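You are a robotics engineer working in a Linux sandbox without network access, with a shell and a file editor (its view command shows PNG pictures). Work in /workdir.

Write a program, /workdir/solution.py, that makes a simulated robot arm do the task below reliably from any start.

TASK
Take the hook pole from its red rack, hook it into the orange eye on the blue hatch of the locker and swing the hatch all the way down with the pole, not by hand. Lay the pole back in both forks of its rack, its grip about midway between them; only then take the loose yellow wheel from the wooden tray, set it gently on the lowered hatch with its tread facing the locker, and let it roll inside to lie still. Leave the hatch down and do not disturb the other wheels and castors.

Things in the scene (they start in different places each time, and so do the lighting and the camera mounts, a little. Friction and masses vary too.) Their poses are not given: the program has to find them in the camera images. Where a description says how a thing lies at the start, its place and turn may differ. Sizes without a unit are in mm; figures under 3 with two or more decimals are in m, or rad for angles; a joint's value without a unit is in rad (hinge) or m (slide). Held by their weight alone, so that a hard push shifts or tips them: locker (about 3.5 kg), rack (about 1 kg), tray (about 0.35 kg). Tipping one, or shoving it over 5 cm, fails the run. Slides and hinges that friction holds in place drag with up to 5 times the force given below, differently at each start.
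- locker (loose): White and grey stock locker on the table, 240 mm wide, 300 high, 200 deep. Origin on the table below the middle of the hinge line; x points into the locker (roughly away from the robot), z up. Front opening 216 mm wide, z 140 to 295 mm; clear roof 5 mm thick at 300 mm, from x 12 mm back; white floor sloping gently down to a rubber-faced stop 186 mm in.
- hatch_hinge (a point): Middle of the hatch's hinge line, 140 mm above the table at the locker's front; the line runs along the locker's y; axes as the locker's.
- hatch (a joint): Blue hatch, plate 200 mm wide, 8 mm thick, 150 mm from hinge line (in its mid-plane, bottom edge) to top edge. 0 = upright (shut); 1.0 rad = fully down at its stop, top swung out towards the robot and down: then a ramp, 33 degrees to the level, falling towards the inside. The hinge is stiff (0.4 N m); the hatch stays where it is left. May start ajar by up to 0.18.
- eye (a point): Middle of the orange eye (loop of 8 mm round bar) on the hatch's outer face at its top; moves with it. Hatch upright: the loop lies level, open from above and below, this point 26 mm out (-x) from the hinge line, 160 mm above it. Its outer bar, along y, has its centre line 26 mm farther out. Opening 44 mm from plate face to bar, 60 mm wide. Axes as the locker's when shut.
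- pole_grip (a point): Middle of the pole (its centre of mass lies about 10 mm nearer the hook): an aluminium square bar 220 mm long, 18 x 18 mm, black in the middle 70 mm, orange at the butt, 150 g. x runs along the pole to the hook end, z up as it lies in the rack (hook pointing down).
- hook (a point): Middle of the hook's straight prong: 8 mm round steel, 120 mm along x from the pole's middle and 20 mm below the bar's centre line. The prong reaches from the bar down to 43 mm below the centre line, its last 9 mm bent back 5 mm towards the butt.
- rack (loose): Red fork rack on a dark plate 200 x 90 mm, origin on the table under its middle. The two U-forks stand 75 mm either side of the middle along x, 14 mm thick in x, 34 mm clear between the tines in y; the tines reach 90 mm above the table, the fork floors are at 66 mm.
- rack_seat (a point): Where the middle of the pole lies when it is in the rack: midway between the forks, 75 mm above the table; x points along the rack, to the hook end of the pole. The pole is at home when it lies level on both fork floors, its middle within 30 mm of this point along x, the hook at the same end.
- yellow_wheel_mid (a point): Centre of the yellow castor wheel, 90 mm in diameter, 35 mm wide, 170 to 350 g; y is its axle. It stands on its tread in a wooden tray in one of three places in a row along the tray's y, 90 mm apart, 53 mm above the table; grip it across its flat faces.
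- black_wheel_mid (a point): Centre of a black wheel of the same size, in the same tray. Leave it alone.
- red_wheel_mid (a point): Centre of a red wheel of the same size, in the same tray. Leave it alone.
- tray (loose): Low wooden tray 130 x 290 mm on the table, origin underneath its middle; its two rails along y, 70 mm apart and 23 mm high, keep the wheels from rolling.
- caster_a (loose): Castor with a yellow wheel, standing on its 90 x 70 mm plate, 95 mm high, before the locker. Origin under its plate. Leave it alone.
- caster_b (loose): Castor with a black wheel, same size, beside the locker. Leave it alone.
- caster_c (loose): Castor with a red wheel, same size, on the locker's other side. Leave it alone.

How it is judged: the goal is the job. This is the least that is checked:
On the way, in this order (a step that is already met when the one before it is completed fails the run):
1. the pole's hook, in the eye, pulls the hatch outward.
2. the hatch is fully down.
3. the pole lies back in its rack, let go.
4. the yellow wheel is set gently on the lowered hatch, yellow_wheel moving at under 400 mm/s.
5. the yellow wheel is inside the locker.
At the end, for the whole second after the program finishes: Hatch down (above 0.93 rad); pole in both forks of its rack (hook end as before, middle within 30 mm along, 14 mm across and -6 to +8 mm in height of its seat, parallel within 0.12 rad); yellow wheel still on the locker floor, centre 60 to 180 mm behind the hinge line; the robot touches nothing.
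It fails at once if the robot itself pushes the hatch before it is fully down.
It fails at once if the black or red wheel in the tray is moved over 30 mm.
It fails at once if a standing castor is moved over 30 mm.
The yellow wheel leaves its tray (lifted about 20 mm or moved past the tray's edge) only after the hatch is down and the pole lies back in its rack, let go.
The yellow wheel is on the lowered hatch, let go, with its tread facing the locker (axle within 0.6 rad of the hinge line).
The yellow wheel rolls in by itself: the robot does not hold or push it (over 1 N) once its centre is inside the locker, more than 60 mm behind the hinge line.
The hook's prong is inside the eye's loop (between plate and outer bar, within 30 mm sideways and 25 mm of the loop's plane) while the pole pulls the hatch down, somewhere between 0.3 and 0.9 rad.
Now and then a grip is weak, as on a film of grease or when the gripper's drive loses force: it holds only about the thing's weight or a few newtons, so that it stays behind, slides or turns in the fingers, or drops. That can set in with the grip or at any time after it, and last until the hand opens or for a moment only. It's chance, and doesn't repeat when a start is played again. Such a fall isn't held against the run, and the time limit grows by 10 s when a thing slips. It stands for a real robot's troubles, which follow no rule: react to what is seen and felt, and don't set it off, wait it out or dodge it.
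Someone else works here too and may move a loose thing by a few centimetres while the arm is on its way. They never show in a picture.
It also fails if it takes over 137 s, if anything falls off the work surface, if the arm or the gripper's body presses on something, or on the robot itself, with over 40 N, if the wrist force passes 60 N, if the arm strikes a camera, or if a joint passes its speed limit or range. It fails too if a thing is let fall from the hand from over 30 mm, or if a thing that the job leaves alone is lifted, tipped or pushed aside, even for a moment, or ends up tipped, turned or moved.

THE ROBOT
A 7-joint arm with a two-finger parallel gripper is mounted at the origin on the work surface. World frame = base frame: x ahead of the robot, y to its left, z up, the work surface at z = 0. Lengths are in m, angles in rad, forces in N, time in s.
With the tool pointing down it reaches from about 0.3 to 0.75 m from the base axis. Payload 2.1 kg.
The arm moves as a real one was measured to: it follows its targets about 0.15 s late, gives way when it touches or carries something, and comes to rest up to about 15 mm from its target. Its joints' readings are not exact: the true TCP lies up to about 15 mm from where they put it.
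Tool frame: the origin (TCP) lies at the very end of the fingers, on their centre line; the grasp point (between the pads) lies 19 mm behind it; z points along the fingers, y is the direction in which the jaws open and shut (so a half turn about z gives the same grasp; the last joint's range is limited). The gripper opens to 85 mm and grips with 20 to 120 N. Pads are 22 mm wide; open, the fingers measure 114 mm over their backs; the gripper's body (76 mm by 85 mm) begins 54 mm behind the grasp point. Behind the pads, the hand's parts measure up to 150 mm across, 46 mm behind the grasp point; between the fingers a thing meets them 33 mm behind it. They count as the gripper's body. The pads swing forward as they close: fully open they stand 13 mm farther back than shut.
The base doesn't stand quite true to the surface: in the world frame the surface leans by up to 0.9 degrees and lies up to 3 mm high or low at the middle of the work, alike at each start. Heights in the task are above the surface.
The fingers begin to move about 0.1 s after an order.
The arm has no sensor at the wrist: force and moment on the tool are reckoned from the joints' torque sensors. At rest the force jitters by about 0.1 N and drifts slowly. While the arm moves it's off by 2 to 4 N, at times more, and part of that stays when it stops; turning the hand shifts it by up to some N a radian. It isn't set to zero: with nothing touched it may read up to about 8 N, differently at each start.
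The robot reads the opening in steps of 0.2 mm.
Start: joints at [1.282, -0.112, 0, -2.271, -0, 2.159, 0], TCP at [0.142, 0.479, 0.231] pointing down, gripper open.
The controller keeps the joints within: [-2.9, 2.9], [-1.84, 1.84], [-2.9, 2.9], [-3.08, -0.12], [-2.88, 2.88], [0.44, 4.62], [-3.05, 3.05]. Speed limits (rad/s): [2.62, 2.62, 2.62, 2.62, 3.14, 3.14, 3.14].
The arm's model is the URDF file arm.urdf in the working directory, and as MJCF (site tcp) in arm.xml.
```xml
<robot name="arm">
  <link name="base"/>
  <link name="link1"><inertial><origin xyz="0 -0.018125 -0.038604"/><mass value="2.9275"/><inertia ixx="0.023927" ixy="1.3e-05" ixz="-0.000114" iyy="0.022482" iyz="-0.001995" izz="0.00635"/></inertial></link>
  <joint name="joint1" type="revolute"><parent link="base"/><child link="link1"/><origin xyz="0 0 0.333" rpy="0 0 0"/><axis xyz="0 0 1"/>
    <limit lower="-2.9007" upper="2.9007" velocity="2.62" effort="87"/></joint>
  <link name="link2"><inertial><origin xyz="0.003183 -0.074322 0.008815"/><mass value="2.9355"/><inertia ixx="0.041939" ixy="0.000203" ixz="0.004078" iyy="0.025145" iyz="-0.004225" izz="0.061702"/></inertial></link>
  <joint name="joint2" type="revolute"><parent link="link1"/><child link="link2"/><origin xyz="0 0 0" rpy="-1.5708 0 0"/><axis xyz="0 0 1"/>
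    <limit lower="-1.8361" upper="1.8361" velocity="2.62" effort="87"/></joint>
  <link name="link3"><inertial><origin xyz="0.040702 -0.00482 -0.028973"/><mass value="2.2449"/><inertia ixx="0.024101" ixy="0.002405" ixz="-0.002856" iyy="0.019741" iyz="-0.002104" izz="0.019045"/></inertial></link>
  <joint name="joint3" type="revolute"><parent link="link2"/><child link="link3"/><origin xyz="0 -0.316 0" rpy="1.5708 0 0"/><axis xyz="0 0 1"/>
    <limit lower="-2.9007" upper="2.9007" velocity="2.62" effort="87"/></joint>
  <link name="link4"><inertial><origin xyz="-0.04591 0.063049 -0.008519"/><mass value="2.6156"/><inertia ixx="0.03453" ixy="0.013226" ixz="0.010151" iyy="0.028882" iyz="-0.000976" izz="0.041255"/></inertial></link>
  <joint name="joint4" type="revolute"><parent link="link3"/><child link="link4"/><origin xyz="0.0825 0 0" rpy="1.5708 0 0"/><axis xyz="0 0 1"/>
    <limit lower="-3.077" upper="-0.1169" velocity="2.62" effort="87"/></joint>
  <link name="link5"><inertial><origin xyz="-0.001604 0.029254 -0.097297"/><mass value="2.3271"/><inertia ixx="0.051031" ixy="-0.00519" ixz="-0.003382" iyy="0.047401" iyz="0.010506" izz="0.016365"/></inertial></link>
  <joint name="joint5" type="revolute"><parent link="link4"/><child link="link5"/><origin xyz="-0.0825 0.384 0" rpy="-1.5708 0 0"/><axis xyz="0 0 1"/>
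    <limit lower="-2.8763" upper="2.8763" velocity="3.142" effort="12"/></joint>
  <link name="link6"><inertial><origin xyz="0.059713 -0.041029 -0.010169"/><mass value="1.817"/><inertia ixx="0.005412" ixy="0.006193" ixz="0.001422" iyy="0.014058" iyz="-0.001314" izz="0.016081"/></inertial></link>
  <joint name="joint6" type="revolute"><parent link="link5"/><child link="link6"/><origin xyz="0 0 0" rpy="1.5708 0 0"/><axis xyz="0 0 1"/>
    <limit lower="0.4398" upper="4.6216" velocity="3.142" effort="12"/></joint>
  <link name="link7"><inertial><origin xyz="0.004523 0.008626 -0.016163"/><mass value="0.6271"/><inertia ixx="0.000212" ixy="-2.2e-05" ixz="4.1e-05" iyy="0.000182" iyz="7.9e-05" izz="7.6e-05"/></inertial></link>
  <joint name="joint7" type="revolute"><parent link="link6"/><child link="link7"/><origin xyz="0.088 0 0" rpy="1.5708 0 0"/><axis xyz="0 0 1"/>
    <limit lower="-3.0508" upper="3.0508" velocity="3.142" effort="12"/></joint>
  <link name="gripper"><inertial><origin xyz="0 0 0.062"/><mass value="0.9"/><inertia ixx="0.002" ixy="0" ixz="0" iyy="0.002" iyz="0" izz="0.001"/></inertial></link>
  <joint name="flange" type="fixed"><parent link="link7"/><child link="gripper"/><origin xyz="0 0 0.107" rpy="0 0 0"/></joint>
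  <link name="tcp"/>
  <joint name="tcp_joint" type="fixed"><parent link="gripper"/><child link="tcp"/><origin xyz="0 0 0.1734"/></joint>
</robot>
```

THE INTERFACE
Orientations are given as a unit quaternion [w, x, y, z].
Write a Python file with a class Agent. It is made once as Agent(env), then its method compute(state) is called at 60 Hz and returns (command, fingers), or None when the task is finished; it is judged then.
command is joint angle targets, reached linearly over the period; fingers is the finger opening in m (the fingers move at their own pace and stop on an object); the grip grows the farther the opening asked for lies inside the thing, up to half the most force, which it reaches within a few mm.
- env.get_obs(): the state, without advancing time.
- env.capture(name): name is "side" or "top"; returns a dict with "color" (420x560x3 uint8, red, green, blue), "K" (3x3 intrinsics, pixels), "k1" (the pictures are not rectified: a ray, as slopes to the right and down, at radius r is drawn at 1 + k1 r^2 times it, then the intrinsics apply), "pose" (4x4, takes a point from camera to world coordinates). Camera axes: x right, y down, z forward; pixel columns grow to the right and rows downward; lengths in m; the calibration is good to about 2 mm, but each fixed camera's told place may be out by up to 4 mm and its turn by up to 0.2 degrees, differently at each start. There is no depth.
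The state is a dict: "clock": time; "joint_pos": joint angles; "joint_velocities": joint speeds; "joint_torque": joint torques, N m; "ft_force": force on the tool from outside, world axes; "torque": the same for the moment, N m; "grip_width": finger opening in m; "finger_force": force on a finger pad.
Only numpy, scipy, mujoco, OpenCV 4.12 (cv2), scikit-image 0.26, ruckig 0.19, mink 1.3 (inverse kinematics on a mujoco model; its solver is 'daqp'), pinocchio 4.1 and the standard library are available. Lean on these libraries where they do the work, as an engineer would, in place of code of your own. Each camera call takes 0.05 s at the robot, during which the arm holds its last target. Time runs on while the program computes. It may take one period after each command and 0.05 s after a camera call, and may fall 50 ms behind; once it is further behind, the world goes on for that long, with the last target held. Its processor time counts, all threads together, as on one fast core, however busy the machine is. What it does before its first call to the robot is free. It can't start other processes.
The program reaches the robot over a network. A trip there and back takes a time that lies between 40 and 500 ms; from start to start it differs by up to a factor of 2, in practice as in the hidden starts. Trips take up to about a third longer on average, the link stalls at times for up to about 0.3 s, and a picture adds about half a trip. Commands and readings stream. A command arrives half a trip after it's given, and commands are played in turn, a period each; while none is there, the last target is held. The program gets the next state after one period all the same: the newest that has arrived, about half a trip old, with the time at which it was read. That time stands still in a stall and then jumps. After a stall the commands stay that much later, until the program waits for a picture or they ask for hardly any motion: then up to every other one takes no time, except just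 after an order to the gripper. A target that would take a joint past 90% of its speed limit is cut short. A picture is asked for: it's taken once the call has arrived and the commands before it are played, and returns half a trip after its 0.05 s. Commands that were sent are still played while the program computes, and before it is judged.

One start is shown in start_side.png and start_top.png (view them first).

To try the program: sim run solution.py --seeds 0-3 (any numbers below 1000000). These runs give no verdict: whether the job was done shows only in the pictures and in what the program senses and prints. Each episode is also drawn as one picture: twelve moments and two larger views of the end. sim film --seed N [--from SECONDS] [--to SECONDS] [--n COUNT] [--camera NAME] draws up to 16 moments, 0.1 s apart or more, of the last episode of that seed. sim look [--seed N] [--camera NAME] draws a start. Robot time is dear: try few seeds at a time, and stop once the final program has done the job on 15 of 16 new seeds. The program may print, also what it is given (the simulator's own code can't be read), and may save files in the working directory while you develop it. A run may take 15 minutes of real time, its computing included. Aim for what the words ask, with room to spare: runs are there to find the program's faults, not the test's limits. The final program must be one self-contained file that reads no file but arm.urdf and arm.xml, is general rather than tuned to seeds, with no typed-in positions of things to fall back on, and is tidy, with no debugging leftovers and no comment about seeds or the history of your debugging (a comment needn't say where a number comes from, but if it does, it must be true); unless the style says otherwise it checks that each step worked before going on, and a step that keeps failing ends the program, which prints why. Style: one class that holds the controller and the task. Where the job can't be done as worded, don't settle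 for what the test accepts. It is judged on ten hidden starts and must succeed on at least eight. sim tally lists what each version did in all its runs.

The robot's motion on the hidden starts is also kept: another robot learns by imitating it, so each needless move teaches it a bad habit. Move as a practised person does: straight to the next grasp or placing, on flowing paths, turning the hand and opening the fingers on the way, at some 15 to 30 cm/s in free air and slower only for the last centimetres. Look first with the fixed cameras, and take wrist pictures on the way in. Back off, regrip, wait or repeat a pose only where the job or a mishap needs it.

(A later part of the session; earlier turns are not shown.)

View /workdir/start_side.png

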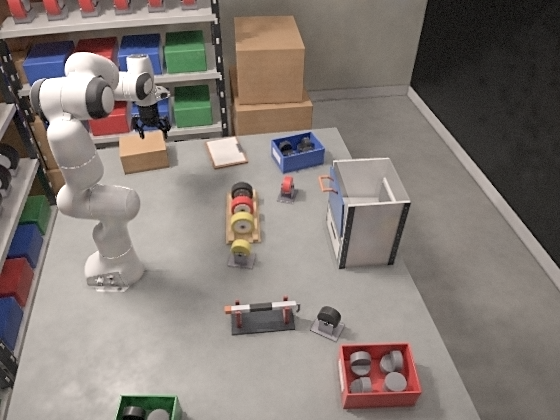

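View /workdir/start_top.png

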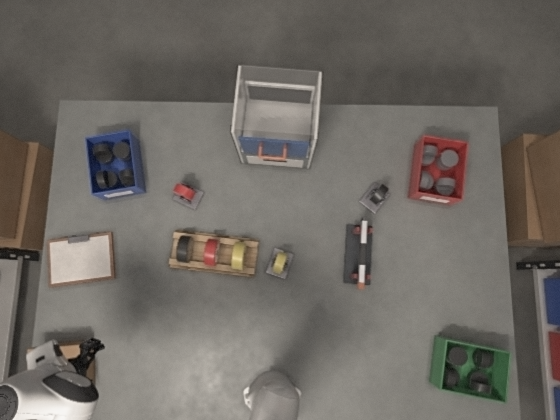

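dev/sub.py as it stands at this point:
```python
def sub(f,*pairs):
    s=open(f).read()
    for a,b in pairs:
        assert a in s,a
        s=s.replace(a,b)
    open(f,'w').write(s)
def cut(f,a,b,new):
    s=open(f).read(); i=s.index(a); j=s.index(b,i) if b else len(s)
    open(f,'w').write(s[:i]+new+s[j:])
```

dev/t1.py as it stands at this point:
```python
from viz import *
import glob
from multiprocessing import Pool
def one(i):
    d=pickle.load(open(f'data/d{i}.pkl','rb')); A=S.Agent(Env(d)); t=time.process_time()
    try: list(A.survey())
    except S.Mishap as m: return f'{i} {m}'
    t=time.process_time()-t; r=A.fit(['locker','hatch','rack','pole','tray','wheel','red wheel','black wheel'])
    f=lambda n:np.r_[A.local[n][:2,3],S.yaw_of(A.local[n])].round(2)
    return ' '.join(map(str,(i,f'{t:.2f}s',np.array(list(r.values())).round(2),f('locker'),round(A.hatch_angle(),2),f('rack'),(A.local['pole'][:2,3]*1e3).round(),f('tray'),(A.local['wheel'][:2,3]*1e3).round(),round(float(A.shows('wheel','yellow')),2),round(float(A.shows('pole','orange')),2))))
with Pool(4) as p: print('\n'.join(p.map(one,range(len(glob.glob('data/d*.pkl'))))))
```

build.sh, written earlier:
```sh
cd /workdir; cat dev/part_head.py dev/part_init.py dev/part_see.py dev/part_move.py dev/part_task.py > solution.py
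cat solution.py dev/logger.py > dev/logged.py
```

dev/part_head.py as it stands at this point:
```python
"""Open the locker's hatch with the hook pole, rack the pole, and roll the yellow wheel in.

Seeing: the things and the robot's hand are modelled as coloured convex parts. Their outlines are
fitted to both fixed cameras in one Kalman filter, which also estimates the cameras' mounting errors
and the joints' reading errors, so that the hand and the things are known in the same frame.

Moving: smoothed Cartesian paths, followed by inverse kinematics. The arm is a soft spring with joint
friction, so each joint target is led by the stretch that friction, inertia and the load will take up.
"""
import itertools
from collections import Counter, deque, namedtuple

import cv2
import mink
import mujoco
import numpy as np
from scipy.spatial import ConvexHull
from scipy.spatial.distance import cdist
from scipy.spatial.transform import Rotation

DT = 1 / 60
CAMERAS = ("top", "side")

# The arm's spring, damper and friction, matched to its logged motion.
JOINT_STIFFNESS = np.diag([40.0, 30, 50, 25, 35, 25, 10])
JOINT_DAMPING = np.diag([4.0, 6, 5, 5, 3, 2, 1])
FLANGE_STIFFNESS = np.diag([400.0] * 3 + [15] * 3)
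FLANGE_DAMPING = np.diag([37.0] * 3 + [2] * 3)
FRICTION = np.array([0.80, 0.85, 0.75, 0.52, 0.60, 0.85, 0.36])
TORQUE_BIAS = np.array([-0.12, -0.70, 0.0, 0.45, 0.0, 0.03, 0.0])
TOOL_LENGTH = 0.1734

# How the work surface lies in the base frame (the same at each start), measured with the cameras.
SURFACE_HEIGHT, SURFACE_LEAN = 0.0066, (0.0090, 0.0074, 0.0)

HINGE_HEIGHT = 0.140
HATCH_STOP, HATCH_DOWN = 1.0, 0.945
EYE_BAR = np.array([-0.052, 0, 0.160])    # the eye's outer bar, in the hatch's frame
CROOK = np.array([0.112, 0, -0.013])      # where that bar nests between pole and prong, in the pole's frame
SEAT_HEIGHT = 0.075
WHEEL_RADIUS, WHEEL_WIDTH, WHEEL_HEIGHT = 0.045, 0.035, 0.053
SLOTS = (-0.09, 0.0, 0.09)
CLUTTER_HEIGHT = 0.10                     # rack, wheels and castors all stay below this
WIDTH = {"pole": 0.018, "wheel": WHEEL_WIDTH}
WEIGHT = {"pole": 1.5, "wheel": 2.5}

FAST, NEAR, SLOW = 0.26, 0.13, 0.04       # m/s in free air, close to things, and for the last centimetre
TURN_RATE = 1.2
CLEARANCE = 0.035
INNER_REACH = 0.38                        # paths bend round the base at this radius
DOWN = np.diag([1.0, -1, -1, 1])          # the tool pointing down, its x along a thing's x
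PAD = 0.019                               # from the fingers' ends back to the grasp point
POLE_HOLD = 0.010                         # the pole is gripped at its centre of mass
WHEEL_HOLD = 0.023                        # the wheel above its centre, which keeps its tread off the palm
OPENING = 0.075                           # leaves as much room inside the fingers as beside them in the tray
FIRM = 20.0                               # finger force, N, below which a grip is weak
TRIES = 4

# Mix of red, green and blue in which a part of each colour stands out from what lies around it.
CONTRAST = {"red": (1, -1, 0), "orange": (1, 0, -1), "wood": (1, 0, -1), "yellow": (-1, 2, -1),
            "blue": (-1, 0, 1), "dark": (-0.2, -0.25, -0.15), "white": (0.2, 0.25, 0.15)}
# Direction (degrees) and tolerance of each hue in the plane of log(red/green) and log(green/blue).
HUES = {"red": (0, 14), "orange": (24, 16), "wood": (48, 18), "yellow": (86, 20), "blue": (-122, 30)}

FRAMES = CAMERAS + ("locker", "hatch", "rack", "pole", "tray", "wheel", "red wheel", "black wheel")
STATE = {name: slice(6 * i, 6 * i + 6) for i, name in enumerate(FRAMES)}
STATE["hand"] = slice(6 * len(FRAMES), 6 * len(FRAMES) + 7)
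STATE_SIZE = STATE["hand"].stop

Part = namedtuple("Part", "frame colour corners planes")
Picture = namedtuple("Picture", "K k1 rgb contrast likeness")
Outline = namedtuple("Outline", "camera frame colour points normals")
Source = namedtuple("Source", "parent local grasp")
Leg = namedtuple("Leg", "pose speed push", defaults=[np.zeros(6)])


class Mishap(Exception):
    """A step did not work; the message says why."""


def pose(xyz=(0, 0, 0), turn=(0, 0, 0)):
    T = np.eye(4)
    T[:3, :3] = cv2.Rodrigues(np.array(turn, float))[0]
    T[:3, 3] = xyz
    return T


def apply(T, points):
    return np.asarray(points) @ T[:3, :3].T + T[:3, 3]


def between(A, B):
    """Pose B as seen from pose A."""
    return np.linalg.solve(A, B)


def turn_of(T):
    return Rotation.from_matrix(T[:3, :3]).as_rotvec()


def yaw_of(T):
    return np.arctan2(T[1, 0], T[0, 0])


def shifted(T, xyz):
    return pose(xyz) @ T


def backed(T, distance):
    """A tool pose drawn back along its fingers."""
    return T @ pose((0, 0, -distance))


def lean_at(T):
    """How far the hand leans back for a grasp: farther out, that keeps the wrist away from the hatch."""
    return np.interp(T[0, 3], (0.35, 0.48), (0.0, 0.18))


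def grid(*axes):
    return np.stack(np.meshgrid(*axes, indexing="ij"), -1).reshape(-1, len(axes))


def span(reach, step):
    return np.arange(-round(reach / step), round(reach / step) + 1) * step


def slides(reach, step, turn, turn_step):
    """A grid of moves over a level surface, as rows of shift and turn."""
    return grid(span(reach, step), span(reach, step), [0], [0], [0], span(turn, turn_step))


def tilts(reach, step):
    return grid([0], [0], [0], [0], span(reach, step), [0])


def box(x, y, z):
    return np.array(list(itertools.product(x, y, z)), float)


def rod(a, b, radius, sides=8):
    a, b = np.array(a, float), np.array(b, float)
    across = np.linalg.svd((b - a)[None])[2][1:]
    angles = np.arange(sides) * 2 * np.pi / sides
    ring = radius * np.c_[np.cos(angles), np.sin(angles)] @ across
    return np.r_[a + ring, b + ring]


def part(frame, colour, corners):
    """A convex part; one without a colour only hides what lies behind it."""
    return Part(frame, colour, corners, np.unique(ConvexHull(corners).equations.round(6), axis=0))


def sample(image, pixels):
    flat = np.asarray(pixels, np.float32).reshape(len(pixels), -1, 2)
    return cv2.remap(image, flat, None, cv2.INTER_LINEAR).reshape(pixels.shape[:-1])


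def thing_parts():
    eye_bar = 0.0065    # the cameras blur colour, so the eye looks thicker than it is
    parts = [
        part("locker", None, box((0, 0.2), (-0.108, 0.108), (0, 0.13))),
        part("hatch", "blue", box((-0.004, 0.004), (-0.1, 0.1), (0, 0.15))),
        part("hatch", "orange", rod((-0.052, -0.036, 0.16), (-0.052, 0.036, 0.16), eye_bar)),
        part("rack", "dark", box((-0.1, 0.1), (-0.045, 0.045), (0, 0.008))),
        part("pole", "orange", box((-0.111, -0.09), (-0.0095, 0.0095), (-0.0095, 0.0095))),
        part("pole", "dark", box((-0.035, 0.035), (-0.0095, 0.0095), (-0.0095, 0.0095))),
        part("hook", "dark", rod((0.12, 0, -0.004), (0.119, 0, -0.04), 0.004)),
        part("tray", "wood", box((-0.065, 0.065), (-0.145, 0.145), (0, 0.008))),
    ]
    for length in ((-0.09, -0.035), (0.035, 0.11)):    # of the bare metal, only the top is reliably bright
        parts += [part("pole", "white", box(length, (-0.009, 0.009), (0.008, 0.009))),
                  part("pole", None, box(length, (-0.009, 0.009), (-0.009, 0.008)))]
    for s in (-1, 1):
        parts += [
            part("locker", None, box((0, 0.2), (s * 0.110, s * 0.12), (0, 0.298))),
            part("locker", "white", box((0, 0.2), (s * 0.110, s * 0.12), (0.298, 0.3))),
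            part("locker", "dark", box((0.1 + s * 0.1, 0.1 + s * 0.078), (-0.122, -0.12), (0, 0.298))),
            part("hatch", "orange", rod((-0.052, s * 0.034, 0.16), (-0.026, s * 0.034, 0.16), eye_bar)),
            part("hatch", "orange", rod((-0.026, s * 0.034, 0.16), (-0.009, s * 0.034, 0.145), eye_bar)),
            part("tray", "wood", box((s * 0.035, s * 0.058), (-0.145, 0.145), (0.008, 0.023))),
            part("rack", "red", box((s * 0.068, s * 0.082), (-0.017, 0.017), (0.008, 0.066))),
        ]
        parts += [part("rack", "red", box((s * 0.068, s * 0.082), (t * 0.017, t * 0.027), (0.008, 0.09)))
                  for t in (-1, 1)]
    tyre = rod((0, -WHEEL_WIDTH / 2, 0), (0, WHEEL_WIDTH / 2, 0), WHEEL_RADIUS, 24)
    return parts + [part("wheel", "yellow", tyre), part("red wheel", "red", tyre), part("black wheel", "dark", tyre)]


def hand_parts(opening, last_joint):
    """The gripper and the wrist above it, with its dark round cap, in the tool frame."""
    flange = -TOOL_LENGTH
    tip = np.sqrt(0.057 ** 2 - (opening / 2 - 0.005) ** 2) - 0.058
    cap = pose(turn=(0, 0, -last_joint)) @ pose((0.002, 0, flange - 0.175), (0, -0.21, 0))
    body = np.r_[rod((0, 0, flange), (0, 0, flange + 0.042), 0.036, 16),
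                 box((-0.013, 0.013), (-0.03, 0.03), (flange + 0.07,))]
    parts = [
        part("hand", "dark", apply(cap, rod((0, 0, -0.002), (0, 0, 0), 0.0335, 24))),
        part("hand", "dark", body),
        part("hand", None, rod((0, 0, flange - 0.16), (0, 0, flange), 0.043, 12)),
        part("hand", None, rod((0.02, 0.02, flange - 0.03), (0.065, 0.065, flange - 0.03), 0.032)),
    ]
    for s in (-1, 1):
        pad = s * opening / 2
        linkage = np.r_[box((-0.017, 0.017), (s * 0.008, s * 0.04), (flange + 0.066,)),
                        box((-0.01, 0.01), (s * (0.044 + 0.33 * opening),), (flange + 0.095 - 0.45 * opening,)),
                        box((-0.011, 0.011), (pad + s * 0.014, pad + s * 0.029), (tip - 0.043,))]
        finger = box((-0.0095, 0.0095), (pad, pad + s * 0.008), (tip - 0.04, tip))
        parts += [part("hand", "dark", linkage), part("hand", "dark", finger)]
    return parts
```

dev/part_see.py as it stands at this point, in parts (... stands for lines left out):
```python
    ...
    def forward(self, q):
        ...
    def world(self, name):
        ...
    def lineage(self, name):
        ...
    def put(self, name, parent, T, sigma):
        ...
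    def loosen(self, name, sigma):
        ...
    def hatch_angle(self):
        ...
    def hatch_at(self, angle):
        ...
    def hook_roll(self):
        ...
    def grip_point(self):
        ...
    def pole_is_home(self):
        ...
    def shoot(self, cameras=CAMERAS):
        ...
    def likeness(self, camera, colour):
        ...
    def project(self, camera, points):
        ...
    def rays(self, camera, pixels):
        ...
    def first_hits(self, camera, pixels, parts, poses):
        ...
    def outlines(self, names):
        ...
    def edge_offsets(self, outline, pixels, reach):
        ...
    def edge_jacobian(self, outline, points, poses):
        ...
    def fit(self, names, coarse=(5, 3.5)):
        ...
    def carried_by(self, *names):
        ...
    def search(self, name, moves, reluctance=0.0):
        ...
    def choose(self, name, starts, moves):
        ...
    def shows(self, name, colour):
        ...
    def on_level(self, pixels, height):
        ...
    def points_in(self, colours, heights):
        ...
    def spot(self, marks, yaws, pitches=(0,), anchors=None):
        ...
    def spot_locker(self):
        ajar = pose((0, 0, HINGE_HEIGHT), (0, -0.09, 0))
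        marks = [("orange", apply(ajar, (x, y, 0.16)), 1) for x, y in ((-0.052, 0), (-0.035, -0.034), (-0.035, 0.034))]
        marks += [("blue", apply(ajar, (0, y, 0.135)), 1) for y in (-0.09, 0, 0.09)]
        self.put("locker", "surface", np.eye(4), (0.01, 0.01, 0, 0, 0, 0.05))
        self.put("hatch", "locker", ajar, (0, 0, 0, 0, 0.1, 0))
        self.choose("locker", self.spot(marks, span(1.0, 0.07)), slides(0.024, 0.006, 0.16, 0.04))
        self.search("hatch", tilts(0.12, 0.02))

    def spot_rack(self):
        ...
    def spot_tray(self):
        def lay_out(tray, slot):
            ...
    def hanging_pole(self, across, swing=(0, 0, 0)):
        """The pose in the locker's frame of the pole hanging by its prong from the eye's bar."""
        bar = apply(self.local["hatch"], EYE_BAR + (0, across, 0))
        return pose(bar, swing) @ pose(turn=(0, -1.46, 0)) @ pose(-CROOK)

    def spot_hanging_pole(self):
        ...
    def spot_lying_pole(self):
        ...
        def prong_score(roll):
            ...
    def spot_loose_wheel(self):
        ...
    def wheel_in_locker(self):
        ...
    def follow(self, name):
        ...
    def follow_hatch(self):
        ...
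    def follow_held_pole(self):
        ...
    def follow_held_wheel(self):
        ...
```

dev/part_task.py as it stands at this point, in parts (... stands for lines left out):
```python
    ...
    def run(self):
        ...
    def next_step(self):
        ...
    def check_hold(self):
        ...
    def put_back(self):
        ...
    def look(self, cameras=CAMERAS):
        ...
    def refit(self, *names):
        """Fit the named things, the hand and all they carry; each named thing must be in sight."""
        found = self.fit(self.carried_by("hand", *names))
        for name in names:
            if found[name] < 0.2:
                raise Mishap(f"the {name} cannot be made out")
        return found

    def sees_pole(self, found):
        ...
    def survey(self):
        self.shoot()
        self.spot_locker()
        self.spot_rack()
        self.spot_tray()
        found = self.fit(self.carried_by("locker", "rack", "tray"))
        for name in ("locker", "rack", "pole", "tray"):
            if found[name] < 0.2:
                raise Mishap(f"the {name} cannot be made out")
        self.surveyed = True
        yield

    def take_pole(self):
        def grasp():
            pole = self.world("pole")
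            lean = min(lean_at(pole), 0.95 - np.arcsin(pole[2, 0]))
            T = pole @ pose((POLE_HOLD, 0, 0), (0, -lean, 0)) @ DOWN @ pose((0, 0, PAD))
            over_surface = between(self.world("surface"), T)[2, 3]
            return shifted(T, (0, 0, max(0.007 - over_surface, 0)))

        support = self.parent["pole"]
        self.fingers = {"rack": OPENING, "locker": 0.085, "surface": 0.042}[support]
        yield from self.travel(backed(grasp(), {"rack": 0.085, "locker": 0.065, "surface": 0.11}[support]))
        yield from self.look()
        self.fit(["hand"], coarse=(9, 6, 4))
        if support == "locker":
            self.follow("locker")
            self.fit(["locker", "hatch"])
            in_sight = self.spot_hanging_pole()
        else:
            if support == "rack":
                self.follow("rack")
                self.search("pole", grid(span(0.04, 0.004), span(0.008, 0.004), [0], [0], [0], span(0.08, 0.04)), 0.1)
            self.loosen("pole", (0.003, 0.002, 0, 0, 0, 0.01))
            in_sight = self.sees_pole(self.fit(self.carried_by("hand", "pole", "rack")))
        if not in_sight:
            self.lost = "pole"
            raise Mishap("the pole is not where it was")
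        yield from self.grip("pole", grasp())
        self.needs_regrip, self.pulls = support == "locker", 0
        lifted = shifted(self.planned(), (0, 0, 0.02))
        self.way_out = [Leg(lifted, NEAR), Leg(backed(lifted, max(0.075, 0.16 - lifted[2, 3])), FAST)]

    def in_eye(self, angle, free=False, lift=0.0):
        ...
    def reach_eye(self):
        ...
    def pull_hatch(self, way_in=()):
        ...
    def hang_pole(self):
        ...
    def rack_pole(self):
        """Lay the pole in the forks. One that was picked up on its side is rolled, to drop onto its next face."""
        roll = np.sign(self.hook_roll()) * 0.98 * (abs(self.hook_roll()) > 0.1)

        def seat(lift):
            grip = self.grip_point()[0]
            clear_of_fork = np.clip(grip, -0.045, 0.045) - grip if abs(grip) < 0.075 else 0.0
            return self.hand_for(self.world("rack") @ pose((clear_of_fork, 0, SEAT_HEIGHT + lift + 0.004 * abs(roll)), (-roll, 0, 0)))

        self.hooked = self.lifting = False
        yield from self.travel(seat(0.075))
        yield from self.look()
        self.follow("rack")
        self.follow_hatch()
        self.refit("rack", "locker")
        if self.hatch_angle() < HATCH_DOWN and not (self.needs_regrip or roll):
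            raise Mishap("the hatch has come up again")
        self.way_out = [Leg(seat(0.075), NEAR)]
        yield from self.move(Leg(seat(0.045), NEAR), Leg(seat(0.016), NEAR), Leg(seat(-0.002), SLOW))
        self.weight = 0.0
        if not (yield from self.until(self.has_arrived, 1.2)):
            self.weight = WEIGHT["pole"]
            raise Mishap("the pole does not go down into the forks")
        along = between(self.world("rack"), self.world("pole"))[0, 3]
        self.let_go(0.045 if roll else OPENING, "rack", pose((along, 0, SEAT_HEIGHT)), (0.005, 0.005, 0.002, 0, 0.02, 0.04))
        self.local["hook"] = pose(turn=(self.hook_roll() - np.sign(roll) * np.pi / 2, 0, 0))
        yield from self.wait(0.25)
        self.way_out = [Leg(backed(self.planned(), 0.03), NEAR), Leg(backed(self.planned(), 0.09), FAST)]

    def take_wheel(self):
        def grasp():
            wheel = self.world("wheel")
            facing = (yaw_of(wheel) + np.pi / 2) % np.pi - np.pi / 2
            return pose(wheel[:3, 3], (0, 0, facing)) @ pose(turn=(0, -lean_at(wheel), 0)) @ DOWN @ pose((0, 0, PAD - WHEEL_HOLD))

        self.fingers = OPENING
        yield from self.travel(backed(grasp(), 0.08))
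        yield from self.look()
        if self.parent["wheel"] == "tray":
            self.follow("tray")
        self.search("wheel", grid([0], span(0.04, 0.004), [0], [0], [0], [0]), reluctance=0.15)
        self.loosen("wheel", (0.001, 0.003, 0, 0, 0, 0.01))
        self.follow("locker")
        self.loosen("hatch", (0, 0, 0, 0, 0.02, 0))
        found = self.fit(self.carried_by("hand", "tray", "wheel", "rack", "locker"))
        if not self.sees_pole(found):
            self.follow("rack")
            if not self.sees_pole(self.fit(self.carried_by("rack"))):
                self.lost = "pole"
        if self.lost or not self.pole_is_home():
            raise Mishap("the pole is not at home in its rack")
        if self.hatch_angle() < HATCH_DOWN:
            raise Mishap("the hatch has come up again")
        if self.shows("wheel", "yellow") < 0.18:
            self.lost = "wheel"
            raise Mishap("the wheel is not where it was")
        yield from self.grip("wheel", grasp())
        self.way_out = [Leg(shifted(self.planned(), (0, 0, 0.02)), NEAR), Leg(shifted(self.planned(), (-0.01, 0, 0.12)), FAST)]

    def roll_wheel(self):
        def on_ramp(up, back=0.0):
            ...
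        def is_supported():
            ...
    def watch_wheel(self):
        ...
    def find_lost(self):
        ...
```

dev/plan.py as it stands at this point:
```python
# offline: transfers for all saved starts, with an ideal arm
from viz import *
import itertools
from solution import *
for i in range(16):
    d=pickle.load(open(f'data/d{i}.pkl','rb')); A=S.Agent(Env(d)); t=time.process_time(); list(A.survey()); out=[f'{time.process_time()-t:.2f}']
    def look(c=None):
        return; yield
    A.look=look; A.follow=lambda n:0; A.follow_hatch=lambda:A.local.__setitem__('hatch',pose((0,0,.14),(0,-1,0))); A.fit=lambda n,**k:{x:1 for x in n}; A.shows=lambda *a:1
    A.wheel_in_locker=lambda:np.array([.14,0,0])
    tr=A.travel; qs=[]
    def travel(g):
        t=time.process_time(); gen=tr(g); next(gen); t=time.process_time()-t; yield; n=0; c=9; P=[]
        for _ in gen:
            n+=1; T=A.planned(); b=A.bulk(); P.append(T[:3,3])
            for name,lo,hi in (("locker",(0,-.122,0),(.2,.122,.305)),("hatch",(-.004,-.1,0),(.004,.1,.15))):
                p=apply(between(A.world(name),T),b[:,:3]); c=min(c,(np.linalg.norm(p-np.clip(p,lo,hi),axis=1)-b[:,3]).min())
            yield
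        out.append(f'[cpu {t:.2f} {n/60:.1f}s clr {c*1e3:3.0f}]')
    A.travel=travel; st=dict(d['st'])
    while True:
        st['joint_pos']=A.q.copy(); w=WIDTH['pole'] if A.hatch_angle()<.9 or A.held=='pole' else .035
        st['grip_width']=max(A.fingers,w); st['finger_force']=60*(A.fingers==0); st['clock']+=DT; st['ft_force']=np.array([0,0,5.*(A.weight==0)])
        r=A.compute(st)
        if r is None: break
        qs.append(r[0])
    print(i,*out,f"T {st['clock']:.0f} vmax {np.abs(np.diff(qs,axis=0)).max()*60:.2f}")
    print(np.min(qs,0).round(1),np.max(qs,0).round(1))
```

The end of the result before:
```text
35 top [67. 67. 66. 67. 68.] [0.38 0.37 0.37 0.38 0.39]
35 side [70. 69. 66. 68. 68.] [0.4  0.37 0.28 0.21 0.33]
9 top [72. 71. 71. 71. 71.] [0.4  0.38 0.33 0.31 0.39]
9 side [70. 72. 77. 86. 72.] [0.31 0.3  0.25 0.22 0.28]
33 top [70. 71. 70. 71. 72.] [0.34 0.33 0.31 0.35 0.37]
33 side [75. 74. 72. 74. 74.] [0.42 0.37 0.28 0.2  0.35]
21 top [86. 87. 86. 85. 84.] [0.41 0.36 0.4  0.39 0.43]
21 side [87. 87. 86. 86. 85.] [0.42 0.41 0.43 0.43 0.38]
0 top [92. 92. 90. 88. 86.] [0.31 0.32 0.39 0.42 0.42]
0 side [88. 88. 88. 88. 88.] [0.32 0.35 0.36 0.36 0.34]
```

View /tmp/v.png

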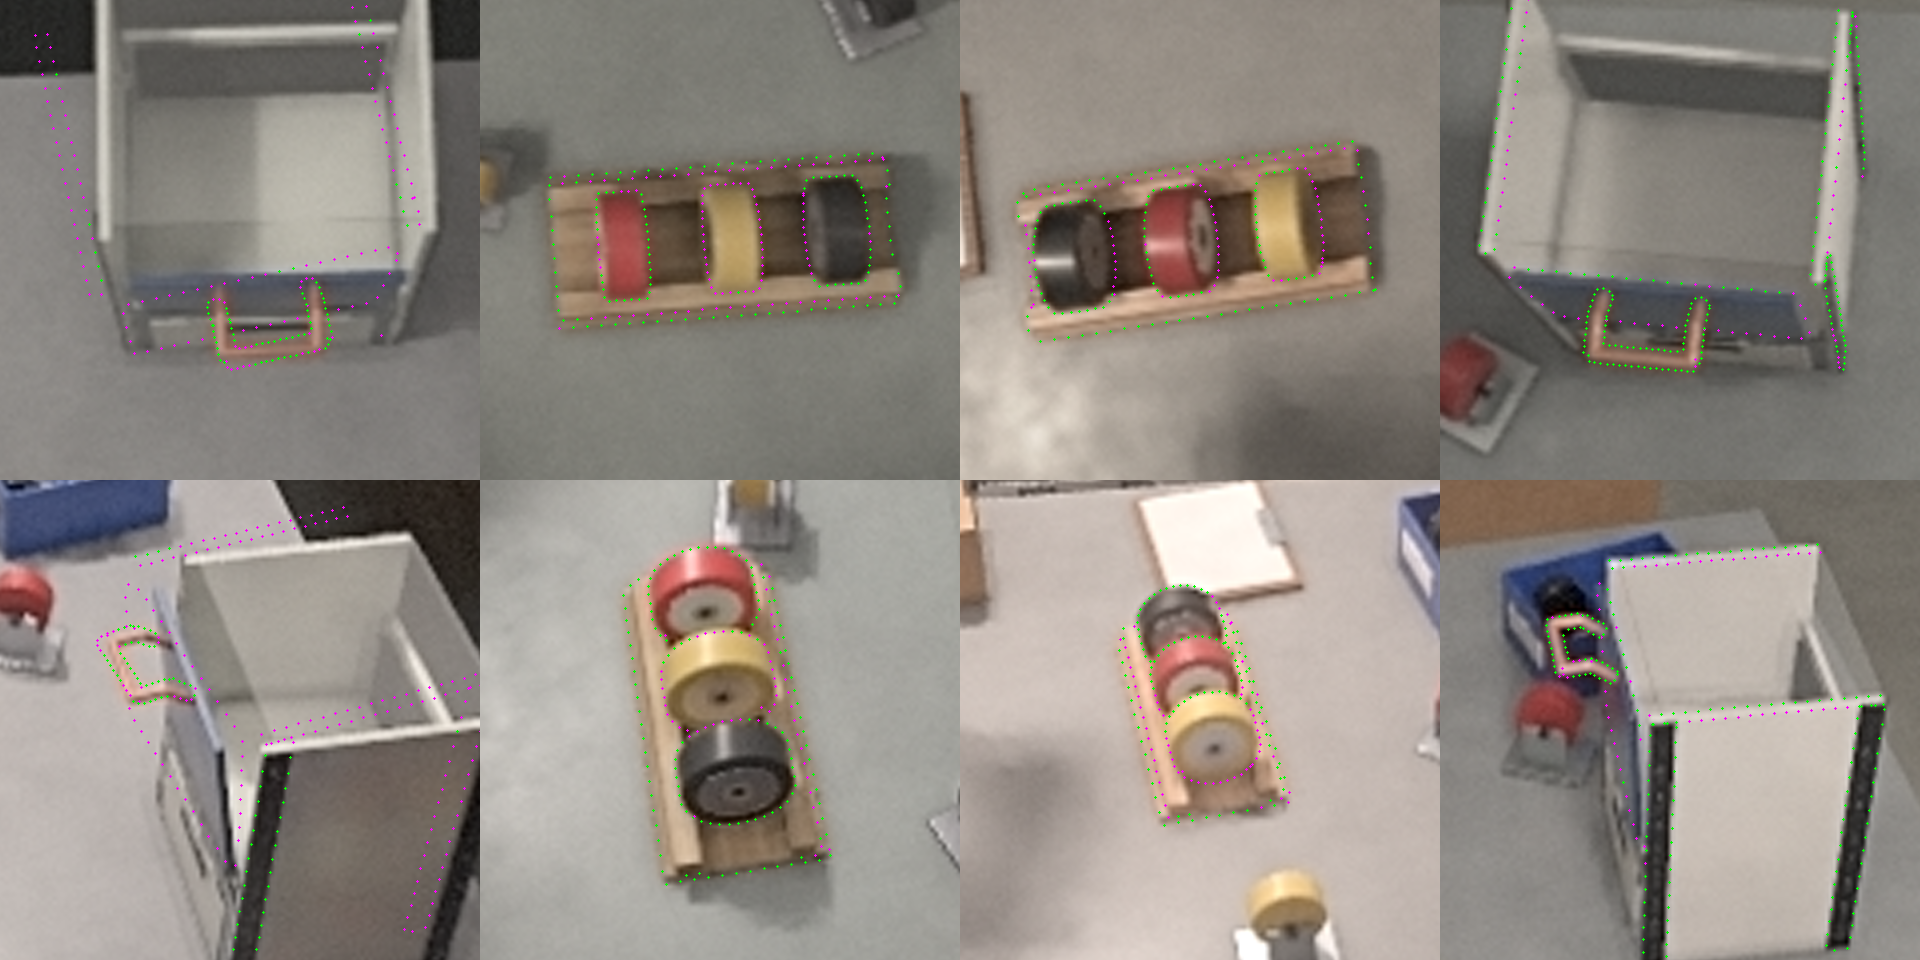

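```bash
cd /workdir; python - <<'E'
import sys; sys.path.insert(0,'/workdir/dev')
from sub import *
S='dev/part_see.py'; T='dev/part_task.py'; H='dev/part_head.py'; M='dev/part_move.py'
sub(H,('"yellow": (86, 20)','"yellow": (80, 20)'),('"yellow": (-1, 2, -1)','"yellow": (-0.6, 2, -1.4)'))
cut(H,'def lean_at','def grid(','')
sub(S,('''for y in (-0.09, 0, 0.09)]
''','''for y in (-0.09, 0, 0.09)]
        marks += [("dark", (x, -0.122, z), 0.5) for x in (0.011, 0.189) for z in (0.03, 0.15, 0.27)]
        marks += [("dark", (0.1, y, 0.3), -1.5) for y in (-0.115, 0.115)]
'''),('slides(0.024, 0.006, 0.16, 0.04)','slides(0.024, 0.006, 0.24, 0.04)'),('(0, -1.46, 0)','(0, -1.69, 0)'))
cut(M,'    def bulk(','        def vias(','''    def obstacles(self, hatch_angle):
        """Boxes to keep clear of, (world to box, low corner, high corner) each; the last covers all the low things."""
        hatch = self.hatch_at(hatch_angle)
        return [(np.linalg.inv(T), np.array(low), np.array(high)) for T, low, high in (
            (self.world("locker"), (0, -0.122, 0), (0.2, 0.122, 0.305)),
            (hatch, (-0.004, -0.1, 0), (0.004, 0.1, 0.15)),
            (hatch, (-0.056, -0.038, 0.14), (0, 0.038, 0.164)),
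            (self.world("surface"), (-2, -2, 0), (2, 2, CLUTTER_HEIGHT)))]

    def leaning(self, name, grasp_at, rise):
        """Of the grasps grasp_at(lean), the most upright that lets hand and thing come and go past the lowered hatch."""
        def room(lean):
            grasp = grasp_at(lean)
            balls = bulk(OPENING, name, between(grasp, self.world(name)))
            centres = np.array([apply(backed(grasp, d / np.cos(lean)), balls[:, :3]) for d in np.linspace(0, rise, 5)])
            return min(0.025, *(gaps(obstacle, centres, balls[:, 3]).min() for obstacle in self.obstacles(HATCH_STOP)[:-1]))

        least = np.interp(self.world(name)[0, 3], (0.35, 0.48), (0.0, 0.18))
        return max(np.arange(least, 0.65, 0.08), key=room)

    def travel(self, goal):
        """Leave by the way out and go to a tool pose by the shortest of a few routes that keeps clear."""
        way_out, self.way_out = self.way_out, []
        start, obstacles = way_out[-1].pose if way_out else self.planned(), self.obstacles(self.hatch_angle())
        balls = bulk(WIDTH[self.held], self.held, self.local[self.held]) if self.held else bulk(self.fingers)

        def intrusion(legs):
            positions, turns = (a[::4] for a in self.path(way_out + legs)[:2])
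            first = np.linalg.norm(positions - start[:3, 3], axis=1).argmin()
            positions, turns = positions[first:], turns[first:]
            centres = positions[:, None] + balls[:, :3] @ turns.transpose(0, 2, 1)
            gone, left = (np.linalg.norm(positions - positions[end], axis=1) for end in (0, -1))
            worst = 0.0
            for obstacle in obstacles:
                gap = gaps(obstacle, centres, balls[:, 3])
                wanted = np.minimum(CLEARANCE, np.minimum(gap[0] + 0.2 * gone, gap[-1] + 0.2 * left) - 0.004)
                worst = max(worst, (wanted - gap).max())
            return worst

''')
open(H,'a').write('''def bulk(opening, held=None, in_hand=None):
    """Balls, rows of centre and radius, that cover the hand and what it holds, in the tool frame."""
    balls = [(0, 0, z, 0.047) for z in np.arange(-0.33, -0.1, 0.044)] + [(0.05, 0.05, -0.2, 0.04)]
    balls += [(0, s * (opening / 2 + out), z, radius)
              for s in (-1, 1) for out, z, radius in ((0.004, -0.015, 0.016), (0.014, -0.06, 0.025))]
    if held == "pole":
        balls += [(*apply(in_hand, (x, 0, 0)), 0.013) for x in np.linspace(-0.1, 0.115, 9)]
        balls += [(*apply(in_hand, (0.118, 0, -0.036)), 0.008)]
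    if held == "wheel":
        balls += [(*in_hand[:3, 3], 0.047)]
    return np.array(balls)


def gaps(obstacle, centres, radii):
    """The least distance to a box for each row of balls."""
    to_box, low, high = obstacle
    points = apply(to_box, centres)
    return (np.linalg.norm(points - np.clip(points, low, high), axis=2) - radii).min(1)


''')
sub(H,('def pose(','''def raised(T, height):
    """A tool pose drawn back along its fingers until it is higher by some height."""
    return backed(T, height / max(-T[2, 2], 0.7))


def pose('''))
s=open(H).read(); i=s.index('def raised'); j=s.index('def pose('); blk=s[i:j]; s=s[:i]+s[j:]; s=s.replace('def grid(',blk+'def grid('); open(H,'w').write(s)
cut(T,'    def take_pole','        yield from self.look()\n        self.fit(["hand"]','''    def take_pole(self):
        """Take the pole from its rack or, after a slip, from where it lies or hangs."""
        def grasp(lean):
            T = self.world("pole") @ pose((hold, 0, 0), (0, -lean, 0)) @ DOWN @ pose((0, 0, PAD))
            return shifted(T, (0, 0, max(0.007 - between(self.world("surface"), T)[2, 3], 0)))

        support = self.parent["pole"]
        self.fingers, hold, hover = {"rack": (OPENING, POLE_HOLD, 0.085), "surface": (0.042, POLE_HOLD, 0.11),
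                                     "locker": (0.085, 0.03, 0.045)}[support]
        lean = -0.72 if support == "locker" else self.leaning("pole", grasp, 0.08)
        yield from self.travel(raised(grasp(lean), hover))
''')
sub(T,('self.grip("pole", grasp())','self.grip("pole", grasp(lean))'),
('Leg(backed(lifted, max(0.075, 0.16 - lifted[2, 3])), FAST)','Leg(raised(lifted, max(0.07, 0.15 - lifted[2, 3])), FAST)'),
('''        def grasp():
            wheel''','''        def grasp(lean):
            wheel'''),('-lean_at(wheel)','-lean'),
('        yield from self.travel(backed(grasp(), 0.08))','        yield from self.travel(backed(grasp(self.leaning("wheel", grasp, 0.12)), 0.08))'),
('self.grip("wheel", grasp())','self.grip("wheel", grasp(self.leaning("wheel", grasp, 0.12)))'),
('''        self.way_out = [Leg(shifted(self.planned(), (0, 0, 0.02)), NEAR), Leg(shifted(self.planned(), (-0.01, 0, 0.12)), FAST)]''',
'''        lifted = shifted(self.planned(), (0, 0, 0.02))
        self.way_out = [Leg(lifted, NEAR), Leg(raised(lifted, 0.1), FAST)]'''),
('self.travel(seat(0.075))','self.travel(raised(seat(0.03), 0.045))'),('[Leg(seat(0.075), NEAR)]','[Leg(seat(0.03), NEAR), Leg(raised(seat(0.03), 0.045), NEAR)]'),
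('Leg(seat(0.045), NEAR), Leg(seat(0.016)','Leg(seat(0.042), NEAR), Leg(seat(0.016)'),
('''        for name in ("locker", "rack", "pole", "tray"):
            if found[name] < 0.2:''','''        for name in ("locker", "rack", "pole", "tray"):
            if found[name] < SEEN[name]:'''),('found[name] < 0.2:','found[name] < SEEN[name]:'))
sub(H,('FRAMES =','''# The least share of a thing's outline that must be found for it to count as seen.
SEEN = {"locker": 0.45, "rack": 0.2, "pole": 0.4, "tray": 0.2}

FRAMES ='''))
sub('dev/plan.py',('range(16)','range(41)'),('b=A.bulk()','b=bulk(WIDTH[A.held],A.held,A.local[A.held]) if A.held else bulk(A.fingers)'),
('''            for name,lo,hi in (("locker",(0,-.122,0),(.2,.122,.305)),("hatch",(-.004,-.1,0),(.004,.1,.15))):
                p=apply(between(A.world(name),T),b[:,:3]); c=min(c,(np.linalg.norm(p-np.clip(p,lo,hi),axis=1)-b[:,3]).min())
''','''            if n>50: c=min(c,*[gaps(o,apply(T,b[:,:3])[None],b[:,3])[0] for o in A.obstacles(A.hatch_angle())[:3]])
'''),("clr {c*1e3:3.0f}]'","clr {c*1e3:3.0f} tilt {np.arccos(-g[2,2]):.2f}]'"),("f'[cpu {t:.2f}","f'[{t:.2f}"),("    print(np.min(qs,0).round(1),np.max(qs,0).round(1))",""),('vmax {np.abs(np.diff(qs,axis=0)).max()*60:.2f}','v {np.abs(np.diff(qs,axis=0)).max()*60:.2f} q4 {np.min(qs,0)[3]:.2f}'),("DT; st['ft","DT; st['ft"))
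E
sh dev/build.sh; export OMP_NUM_THREADS=1; python dev/t1.py | awk '{print}' | cut -c1-150 > /tmp/t1.txt; python - <<'E'
import re,numpy as np
L=open('/tmp/t1.txt').read().splitlines(); Q=np.array([[float(x) for x in re.search(r'\[(.*?)\]',l).group(1).split()] for l in L]); print(len(L),Q.min(0),Q.argmin(0)); print(L[24]);print(L[35])
E
python dev/plan.py | grep -v Done
```

```text
41 [0.78 0.68 0.36 0.81 0.52 0.47 0.47 0.69] [13  2 10 29 33  4 10 20]
24 1.54s [0.93 0.69 0.7  0.94 0.7  0.54 0.51 0.7 ] [ 0.73 -0.06 -0.01] 0.18 [ 0.32 -0.3  -0.09] [-3.  1.] [0.48 0.2  0.03] [-0. 89.] 0.65 0.68
35 2.44s [0.96 0.78 0.73 0.93 0.65 0.59 0.85 0.74] [ 0.68 -0.03 -0.07] 0.11 [ 0.46  0.4  -0.04] [-0.  0.] [ 0.42 -0.19 -3.1 ] [0. 3.] 0.51 0.82
0 1.56 [0.01 4.0s clr 207 tilt 0.17] [0.11 2.9s clr  23 tilt 0.17] [0.06 3.1s clr  -8 tilt 0.17] [0.03 4.2s clr  55 tilt 0.18] [0.07 3.1s clr  28 tilt 0.34] T 29 v 1.49 q4 -2.82
1 1.79 [0.02 1.6s clr 246 tilt 0.03] [0.08 2.6s clr  21 tilt 0.02] [0.02 2.8s clr  -8 tilt 0.03] [0.02 3.4s clr  82 tilt 0.11] [0.12 2.9s clr  28 tilt 0.34] T 25 v 1.46 q4 -2.77
2 1.48 [0.02 4.0s clr 157 tilt 0.01] [0.07 3.2s clr  22 tilt 0.01] [0.04 3.6s clr  -8 tilt 0.01] [0.02 3.5s clr  56 tilt 0.17] [0.11 2.4s clr  28 tilt 0.34] T 28 v 1.33 q4 -2.73
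3 1.73 [0.01 2.4s clr 151 tilt 0.17] [0.06 2.4s clr  22 tilt 0.17] [0.06 2.6s clr  -8 tilt 0.17] [0.02 2.5s clr  62 tilt 0.14] [0.10 2.5s clr  28 tilt 0.34] T 24 v 1.46 q4 -2.64
4 1.72 [0.02 1.6s clr 391 tilt 0.01] [0.08 3.4s clr  24 tilt 0.01] [0.02 3.6s clr  -8 tilt 0.01] [0.02 3.2s clr 129 tilt 0.05] [0.05 2.4s clr  28 tilt 0.34] T 26 v 1.44 q4 -2.80
5 0.87 [0.01 1.9s clr 275 tilt 0.01] [0.06 2.8s clr  25 tilt 0.01] [0.01 2.7s clr  -8 tilt 0.01] [0.01 3.4s clr 103 tilt 0.18] [0.04 2.8s clr  28 tilt 0.34] T 25 v 1.47 q4 -2.67
6 1.11 [0.01 3.5s clr 174 tilt 0.03] [0.05 2.4s clr  20 tilt 0.03] [0.02 2.5s clr  -8 tilt 0.03] [0.02 3.2s clr 147 tilt 0.00] [0.09 3.2s clr  28 tilt 0.34] T 26 v 1.52 q4 -2.77
7 1.53 [0.01 3.8s clr 188 tilt 0.14] [0.09 2.8s clr  24 tilt 0.14] [0.04 3.0s clr  -8 tilt 0.14] [0.02 3.2s clr  88 tilt 0.11] [0.11 2.7s clr  28 tilt 0.34] T 27 v 1.43 q4 -2.81
8 1.51 [0.01 2.1s clr  95 tilt 0.11] [0.13 2.2s clr  21 tilt 0.12] [0.24 2.9s clr  -8 tilt 0.11] [0.03 3.3s clr  36 tilt 0.14] [0.08 3.2s clr  28 tilt 0.34] T 25 v 1.24 q4 -2.75
9 1.56 [0.02 3.6s clr 152 tilt 0.57] [0.10 2.2s clr  21 tilt 0.57] [0.04 2.5s clr  -8 tilt 0.57] [0.02 3.0s clr  39 tilt 0.06] [0.07 3.1s clr  28 tilt 0.34] T 26 v 38.84 q4 -3.05
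10 1.40 [0.03 1.9s clr 284 tilt 0.08] [0.12 2.7s clr  22 tilt 0.08] [0.02 2.9s clr  -8 tilt 0.08] [0.01 3.4s clr 146 tilt 0.09] [0.14 3.0s clr  28 tilt 0.34] T 25 v 1.39 q4 -2.76
11 2.35 [0.02 1.7s clr 357 tilt 0.03] [0.12 3.2s clr  24 tilt 0.03] [0.05 3.4s clr  -8 tilt 0.03] [0.02 3.3s clr  96 tilt 0.01] [0.11 2.5s clr  28 tilt 0.34] T 26 v 1.50 q4 -2.78
12 1.76 [0.02 1.9s clr 168 tilt 0.09] [0.13 2.6s clr  24 tilt 0.09] [0.04 2.8s clr  -8 tilt 0.09] [0.02 3.5s clr  45 tilt 0.02] [0.10 3.1s clr  28 tilt 0.34] T 26 v 1.78 q4 -2.81
13 1.45 [0.01 3.8s clr 163 tilt 0.15] [0.11 3.2s clr  23 tilt 0.15] [0.05 3.5s clr  -8 tilt 0.15] [0.02 3.3s clr  70 tilt 0.05] [0.11 2.4s clr  28 tilt 0.34] T 28 v 1.62 q4 -2.81
14 1.79 [0.02 3.3s clr 146 tilt 0.04] [0.06 2.5s clr  22 tilt 0.04] [0.03 2.6s clr  -8 tilt 0.04] [0.02 2.3s clr  52 tilt 0.24] [0.12 2.4s clr  28 tilt 0.34] T 25 v 1.66 q4 -2.78
15 1.40 [0.02 2.0s clr 138 tilt 0.05] [0.08 2.3s clr  22 tilt 0.05] [0.04 2.6s clr  -8 tilt 0.05] [0.04 3.2s clr  53 tilt 0.15] [0.05 2.7s clr  28 tilt 0.34] T 25 v 1.65 q4 -2.82
16 1.47 [0.01 4.0s clr 154 tilt 0.05] [0.07 2.9s clr  23 tilt 0.05] [0.04 3.1s clr  -8 tilt 0.05] [0.01 3.5s clr 100 tilt 0.06] [0.09 2.9s clr  28 tilt 0.34] T 29 v 1.44 q4 -2.78
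17 1.03 [0.01 4.0s clr 161 tilt 0.18] [0.13 2.9s clr  23 tilt 0.17] [0.04 3.1s clr  -8 tilt 0.18] [0.03 2.9s clr  37 tilt 0.42] [0.10 2.4s clr  17 tilt 0.34] T 27 v 1.88 q4 -2.91
18 1.12 [0.01 4.0s clr 166 tilt 0.01] [0.03 3.1s clr  21 tilt 0.01] [0.01 3.4s clr  -8 tilt 0.01] [0.01 3.3s clr  38 tilt 0.18] [0.08 2.4s clr  28 tilt 0.34] T 28 v 1.35 q4 -2.73
19 1.26 [0.02 3.6s clr 127 tilt 0.08] [0.06 2.6s clr  22 tilt 0.08] [0.03 2.9s clr  -8 tilt 0.08] [0.08 3.1s clr  35 tilt 0.58] [0.18 2.6s clr  28 tilt 0.34] T 26 v 30.31 q4 -2.96
20 1.39 [0.01 3.6s clr 120 tilt 0.14] [0.06 2.3s clr  20 tilt 0.14] [0.11 2.6s clr  -8 tilt 0.14] [0.04 3.3s clr  35 tilt 0.17] [0.10 3.2s clr  28 tilt 0.34] T 26 v 1.56 q4 -2.81
21 1.52 [0.01 1.8s clr 289 tilt 0.01] [0.10 2.8s clr  23 tilt 0.01] [0.02 2.9s clr  -8 tilt 0.01] [0.02 2.6s clr  75 tilt 0.18] [0.08 2.3s clr  28 tilt 0.34] T 24 v 1.42 q4 -2.69
22 1.41 [0.01 2.1s clr 209 tilt 0.17] [0.10 2.6s clr  23 tilt 0.17] [0.03 2.8s clr  -8 tilt 0.17] [0.03 3.4s clr  67 tilt 0.18] [0.18 3.0s clr  28 tilt 0.34] T 26 v 1.60 q4 -2.58
23 2.23 [0.01 2.5s clr 137 tilt 0.17] [0.18 2.6s clr  22 tilt 0.17] [0.11 3.0s clr  -8 tilt 0.17] [0.04 3.1s clr  57 tilt 0.18] [0.06 2.7s clr  28 tilt 0.34] T 26 v 1.56 q4 -2.67
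24 1.04 [0.01 3.7s clr 180 tilt 0.01] [0.03 2.6s clr  20 tilt 0.01] [0.01 2.8s clr  -8 tilt 0.01] [0.02 3.4s clr 140 tilt 0.17] [0.10 3.0s clr  28 tilt 0.34] T 27 v 1.28 q4 -2.81
25 1.64 [0.02 2.0s clr 307 tilt 0.15] [0.09 3.0s clr  24 tilt 0.15] [0.03 3.2s clr  -8 tilt 0.15] [0.02 4.0s clr  97 tilt 0.17] [0.09 3.1s clr  28 tilt 0.34] T 27 v 1.64 q4 -2.68
26 2.00 [0.03 3.5s clr 124 tilt 0.17] [0.23 2.7s clr  22 tilt 0.17] [0.15 3.1s clr  -8 tilt 0.17] [0.05 3.1s clr  35 tilt 0.00] [0.06 2.6s clr  28 tilt 0.34] T 27 v 1.61 q4 -2.81
27 1.68 [0.01 2.4s clr 108 tilt 0.17] [0.23 2.2s clr  24 tilt 0.17] [0.22 2.5s clr  -8 tilt 0.17] [0.01 2.4s clr  38 tilt 0.13] [0.14 2.5s clr  28 tilt 0.34] T 24 v 1.66 q4 -2.68
28 1.63 [0.01 3.9s clr 166 tilt 0.02] [0.04 2.4s clr  21 tilt 0.03] [0.01 2.5s clr  -8 tilt 0.02] [0.02 3.5s clr  98 tilt 0.18] [0.12 3.0s clr  28 tilt 0.34] T 27 v 1.77 q4 -2.75
29 2.22 [0.02 1.9s clr 200 tilt 0.10] [0.21 2.7s clr  25 tilt 0.10] [0.06 2.8s clr  -8 tilt 0.10] [0.02 3.5s clr  64 tilt 0.11] [0.13 3.0s clr  28 tilt 0.34] T 26 v 1.57 q4 -2.73
30 1.66 [0.02 4.1s clr 107 tilt 0.12] [0.15 2.5s clr  22 tilt 0.12] [0.07 2.9s clr  -8 tilt 0.12] [0.03 4.2s clr  45 tilt 0.02] [0.07 3.5s clr  28 tilt 0.34] T 29 v 1.42 q4 -2.85
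31 2.30 [0.03 3.5s clr 172 tilt 0.07] [0.10 2.3s clr  22 tilt 0.07] [0.02 2.3s clr  -8 tilt 0.07] [0.02 2.4s clr  67 tilt 0.18] [0.09 2.6s clr  28 tilt 0.34] T 25 v 1.47 q4 -2.77
32 2.00 [0.02 1.9s clr 250 tilt 0.01] [0.16 2.7s clr  25 tilt 0.01] [0.02 2.6s clr  -8 tilt 0.01] [0.01 2.8s clr 151 tilt 0.11] [0.13 2.8s clr  28 tilt 0.34] T 25 v 1.53 q4 -2.78
33 1.93 [0.02 2.2s clr  69 tilt 0.17] [0.35 2.7s clr  22 tilt 0.17] [0.15 3.1s clr  -8 tilt 0.17] [0.40 4.2s clr  38 tilt 0.05] [0.12 3.1s clr  28 tilt 0.34] T 27 v 1.74 q4 -3.00
34 1.95 [0.01 3.5s clr 123 tilt 0.08] [0.06 2.2s clr  22 tilt 0.08] [0.03 2.4s clr  -8 tilt 0.08] [0.01 2.7s clr  44 tilt 0.12] [0.06 2.9s clr  28 tilt 0.34] T 25 v 1.87 q4 -2.79
35 1.27 [0.01 1.9s clr 295 tilt 0.15] [0.05 3.1s clr  22 tilt 0.15] [0.03 3.4s clr  -8 tilt 0.15] [0.01 3.3s clr  60 tilt 0.10] [0.08 2.5s clr  28 tilt 0.34] T 26 v 1.67 q4 -2.76
36 1.96 [0.02 3.6s clr 209 tilt 0.01] [0.05 2.7s clr  21 tilt 0.01] [0.01 2.8s clr  -8 tilt 0.01] [0.03 2.9s clr 138 tilt 0.18] [0.09 2.6s clr  28 tilt 0.34] T 26 v 1.39 q4 -2.74
37 1.67 [0.02 3.8s clr 139 tilt 0.18] [0.18 2.4s clr  22 tilt 0.17] [0.08 2.8s clr  -8 tilt 0.18] [0.05 3.2s clr  66 tilt 0.13] [0.14 2.8s clr  28 tilt 0.34] T 27 v 1.47 q4 -2.82
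38 2.06 [0.02 3.4s clr 106 tilt 0.02] [0.05 2.4s clr  21 tilt 0.02] [0.05 2.8s clr  -8 tilt 0.02] [0.01 3.1s clr  71 tilt 0.04] [0.07 2.8s clr  28 tilt 0.34] T 26 v 1.19 q4 -2.79
39 1.73 [0.01 2.0s clr 206 tilt 0.06] [0.04 2.4s clr  22 tilt 0.07] [0.01 2.5s clr  -8 tilt 0.06] [0.02 3.2s clr 149 tilt 0.00] [0.08 3.2s clr  28 tilt 0.34] T 25 v 1.51 q4 -2.79
40 1.20 [0.01 1.9s clr 384 tilt 0.11] [0.10 3.4s clr  24 tilt 0.11] [0.02 3.6s clr  -8 tilt 0.11] [0.02 4.0s clr 146 tilt 0.00] [0.12 2.9s clr  28 tilt 0.34] T 27 v 1.50 q4 -2.80
```

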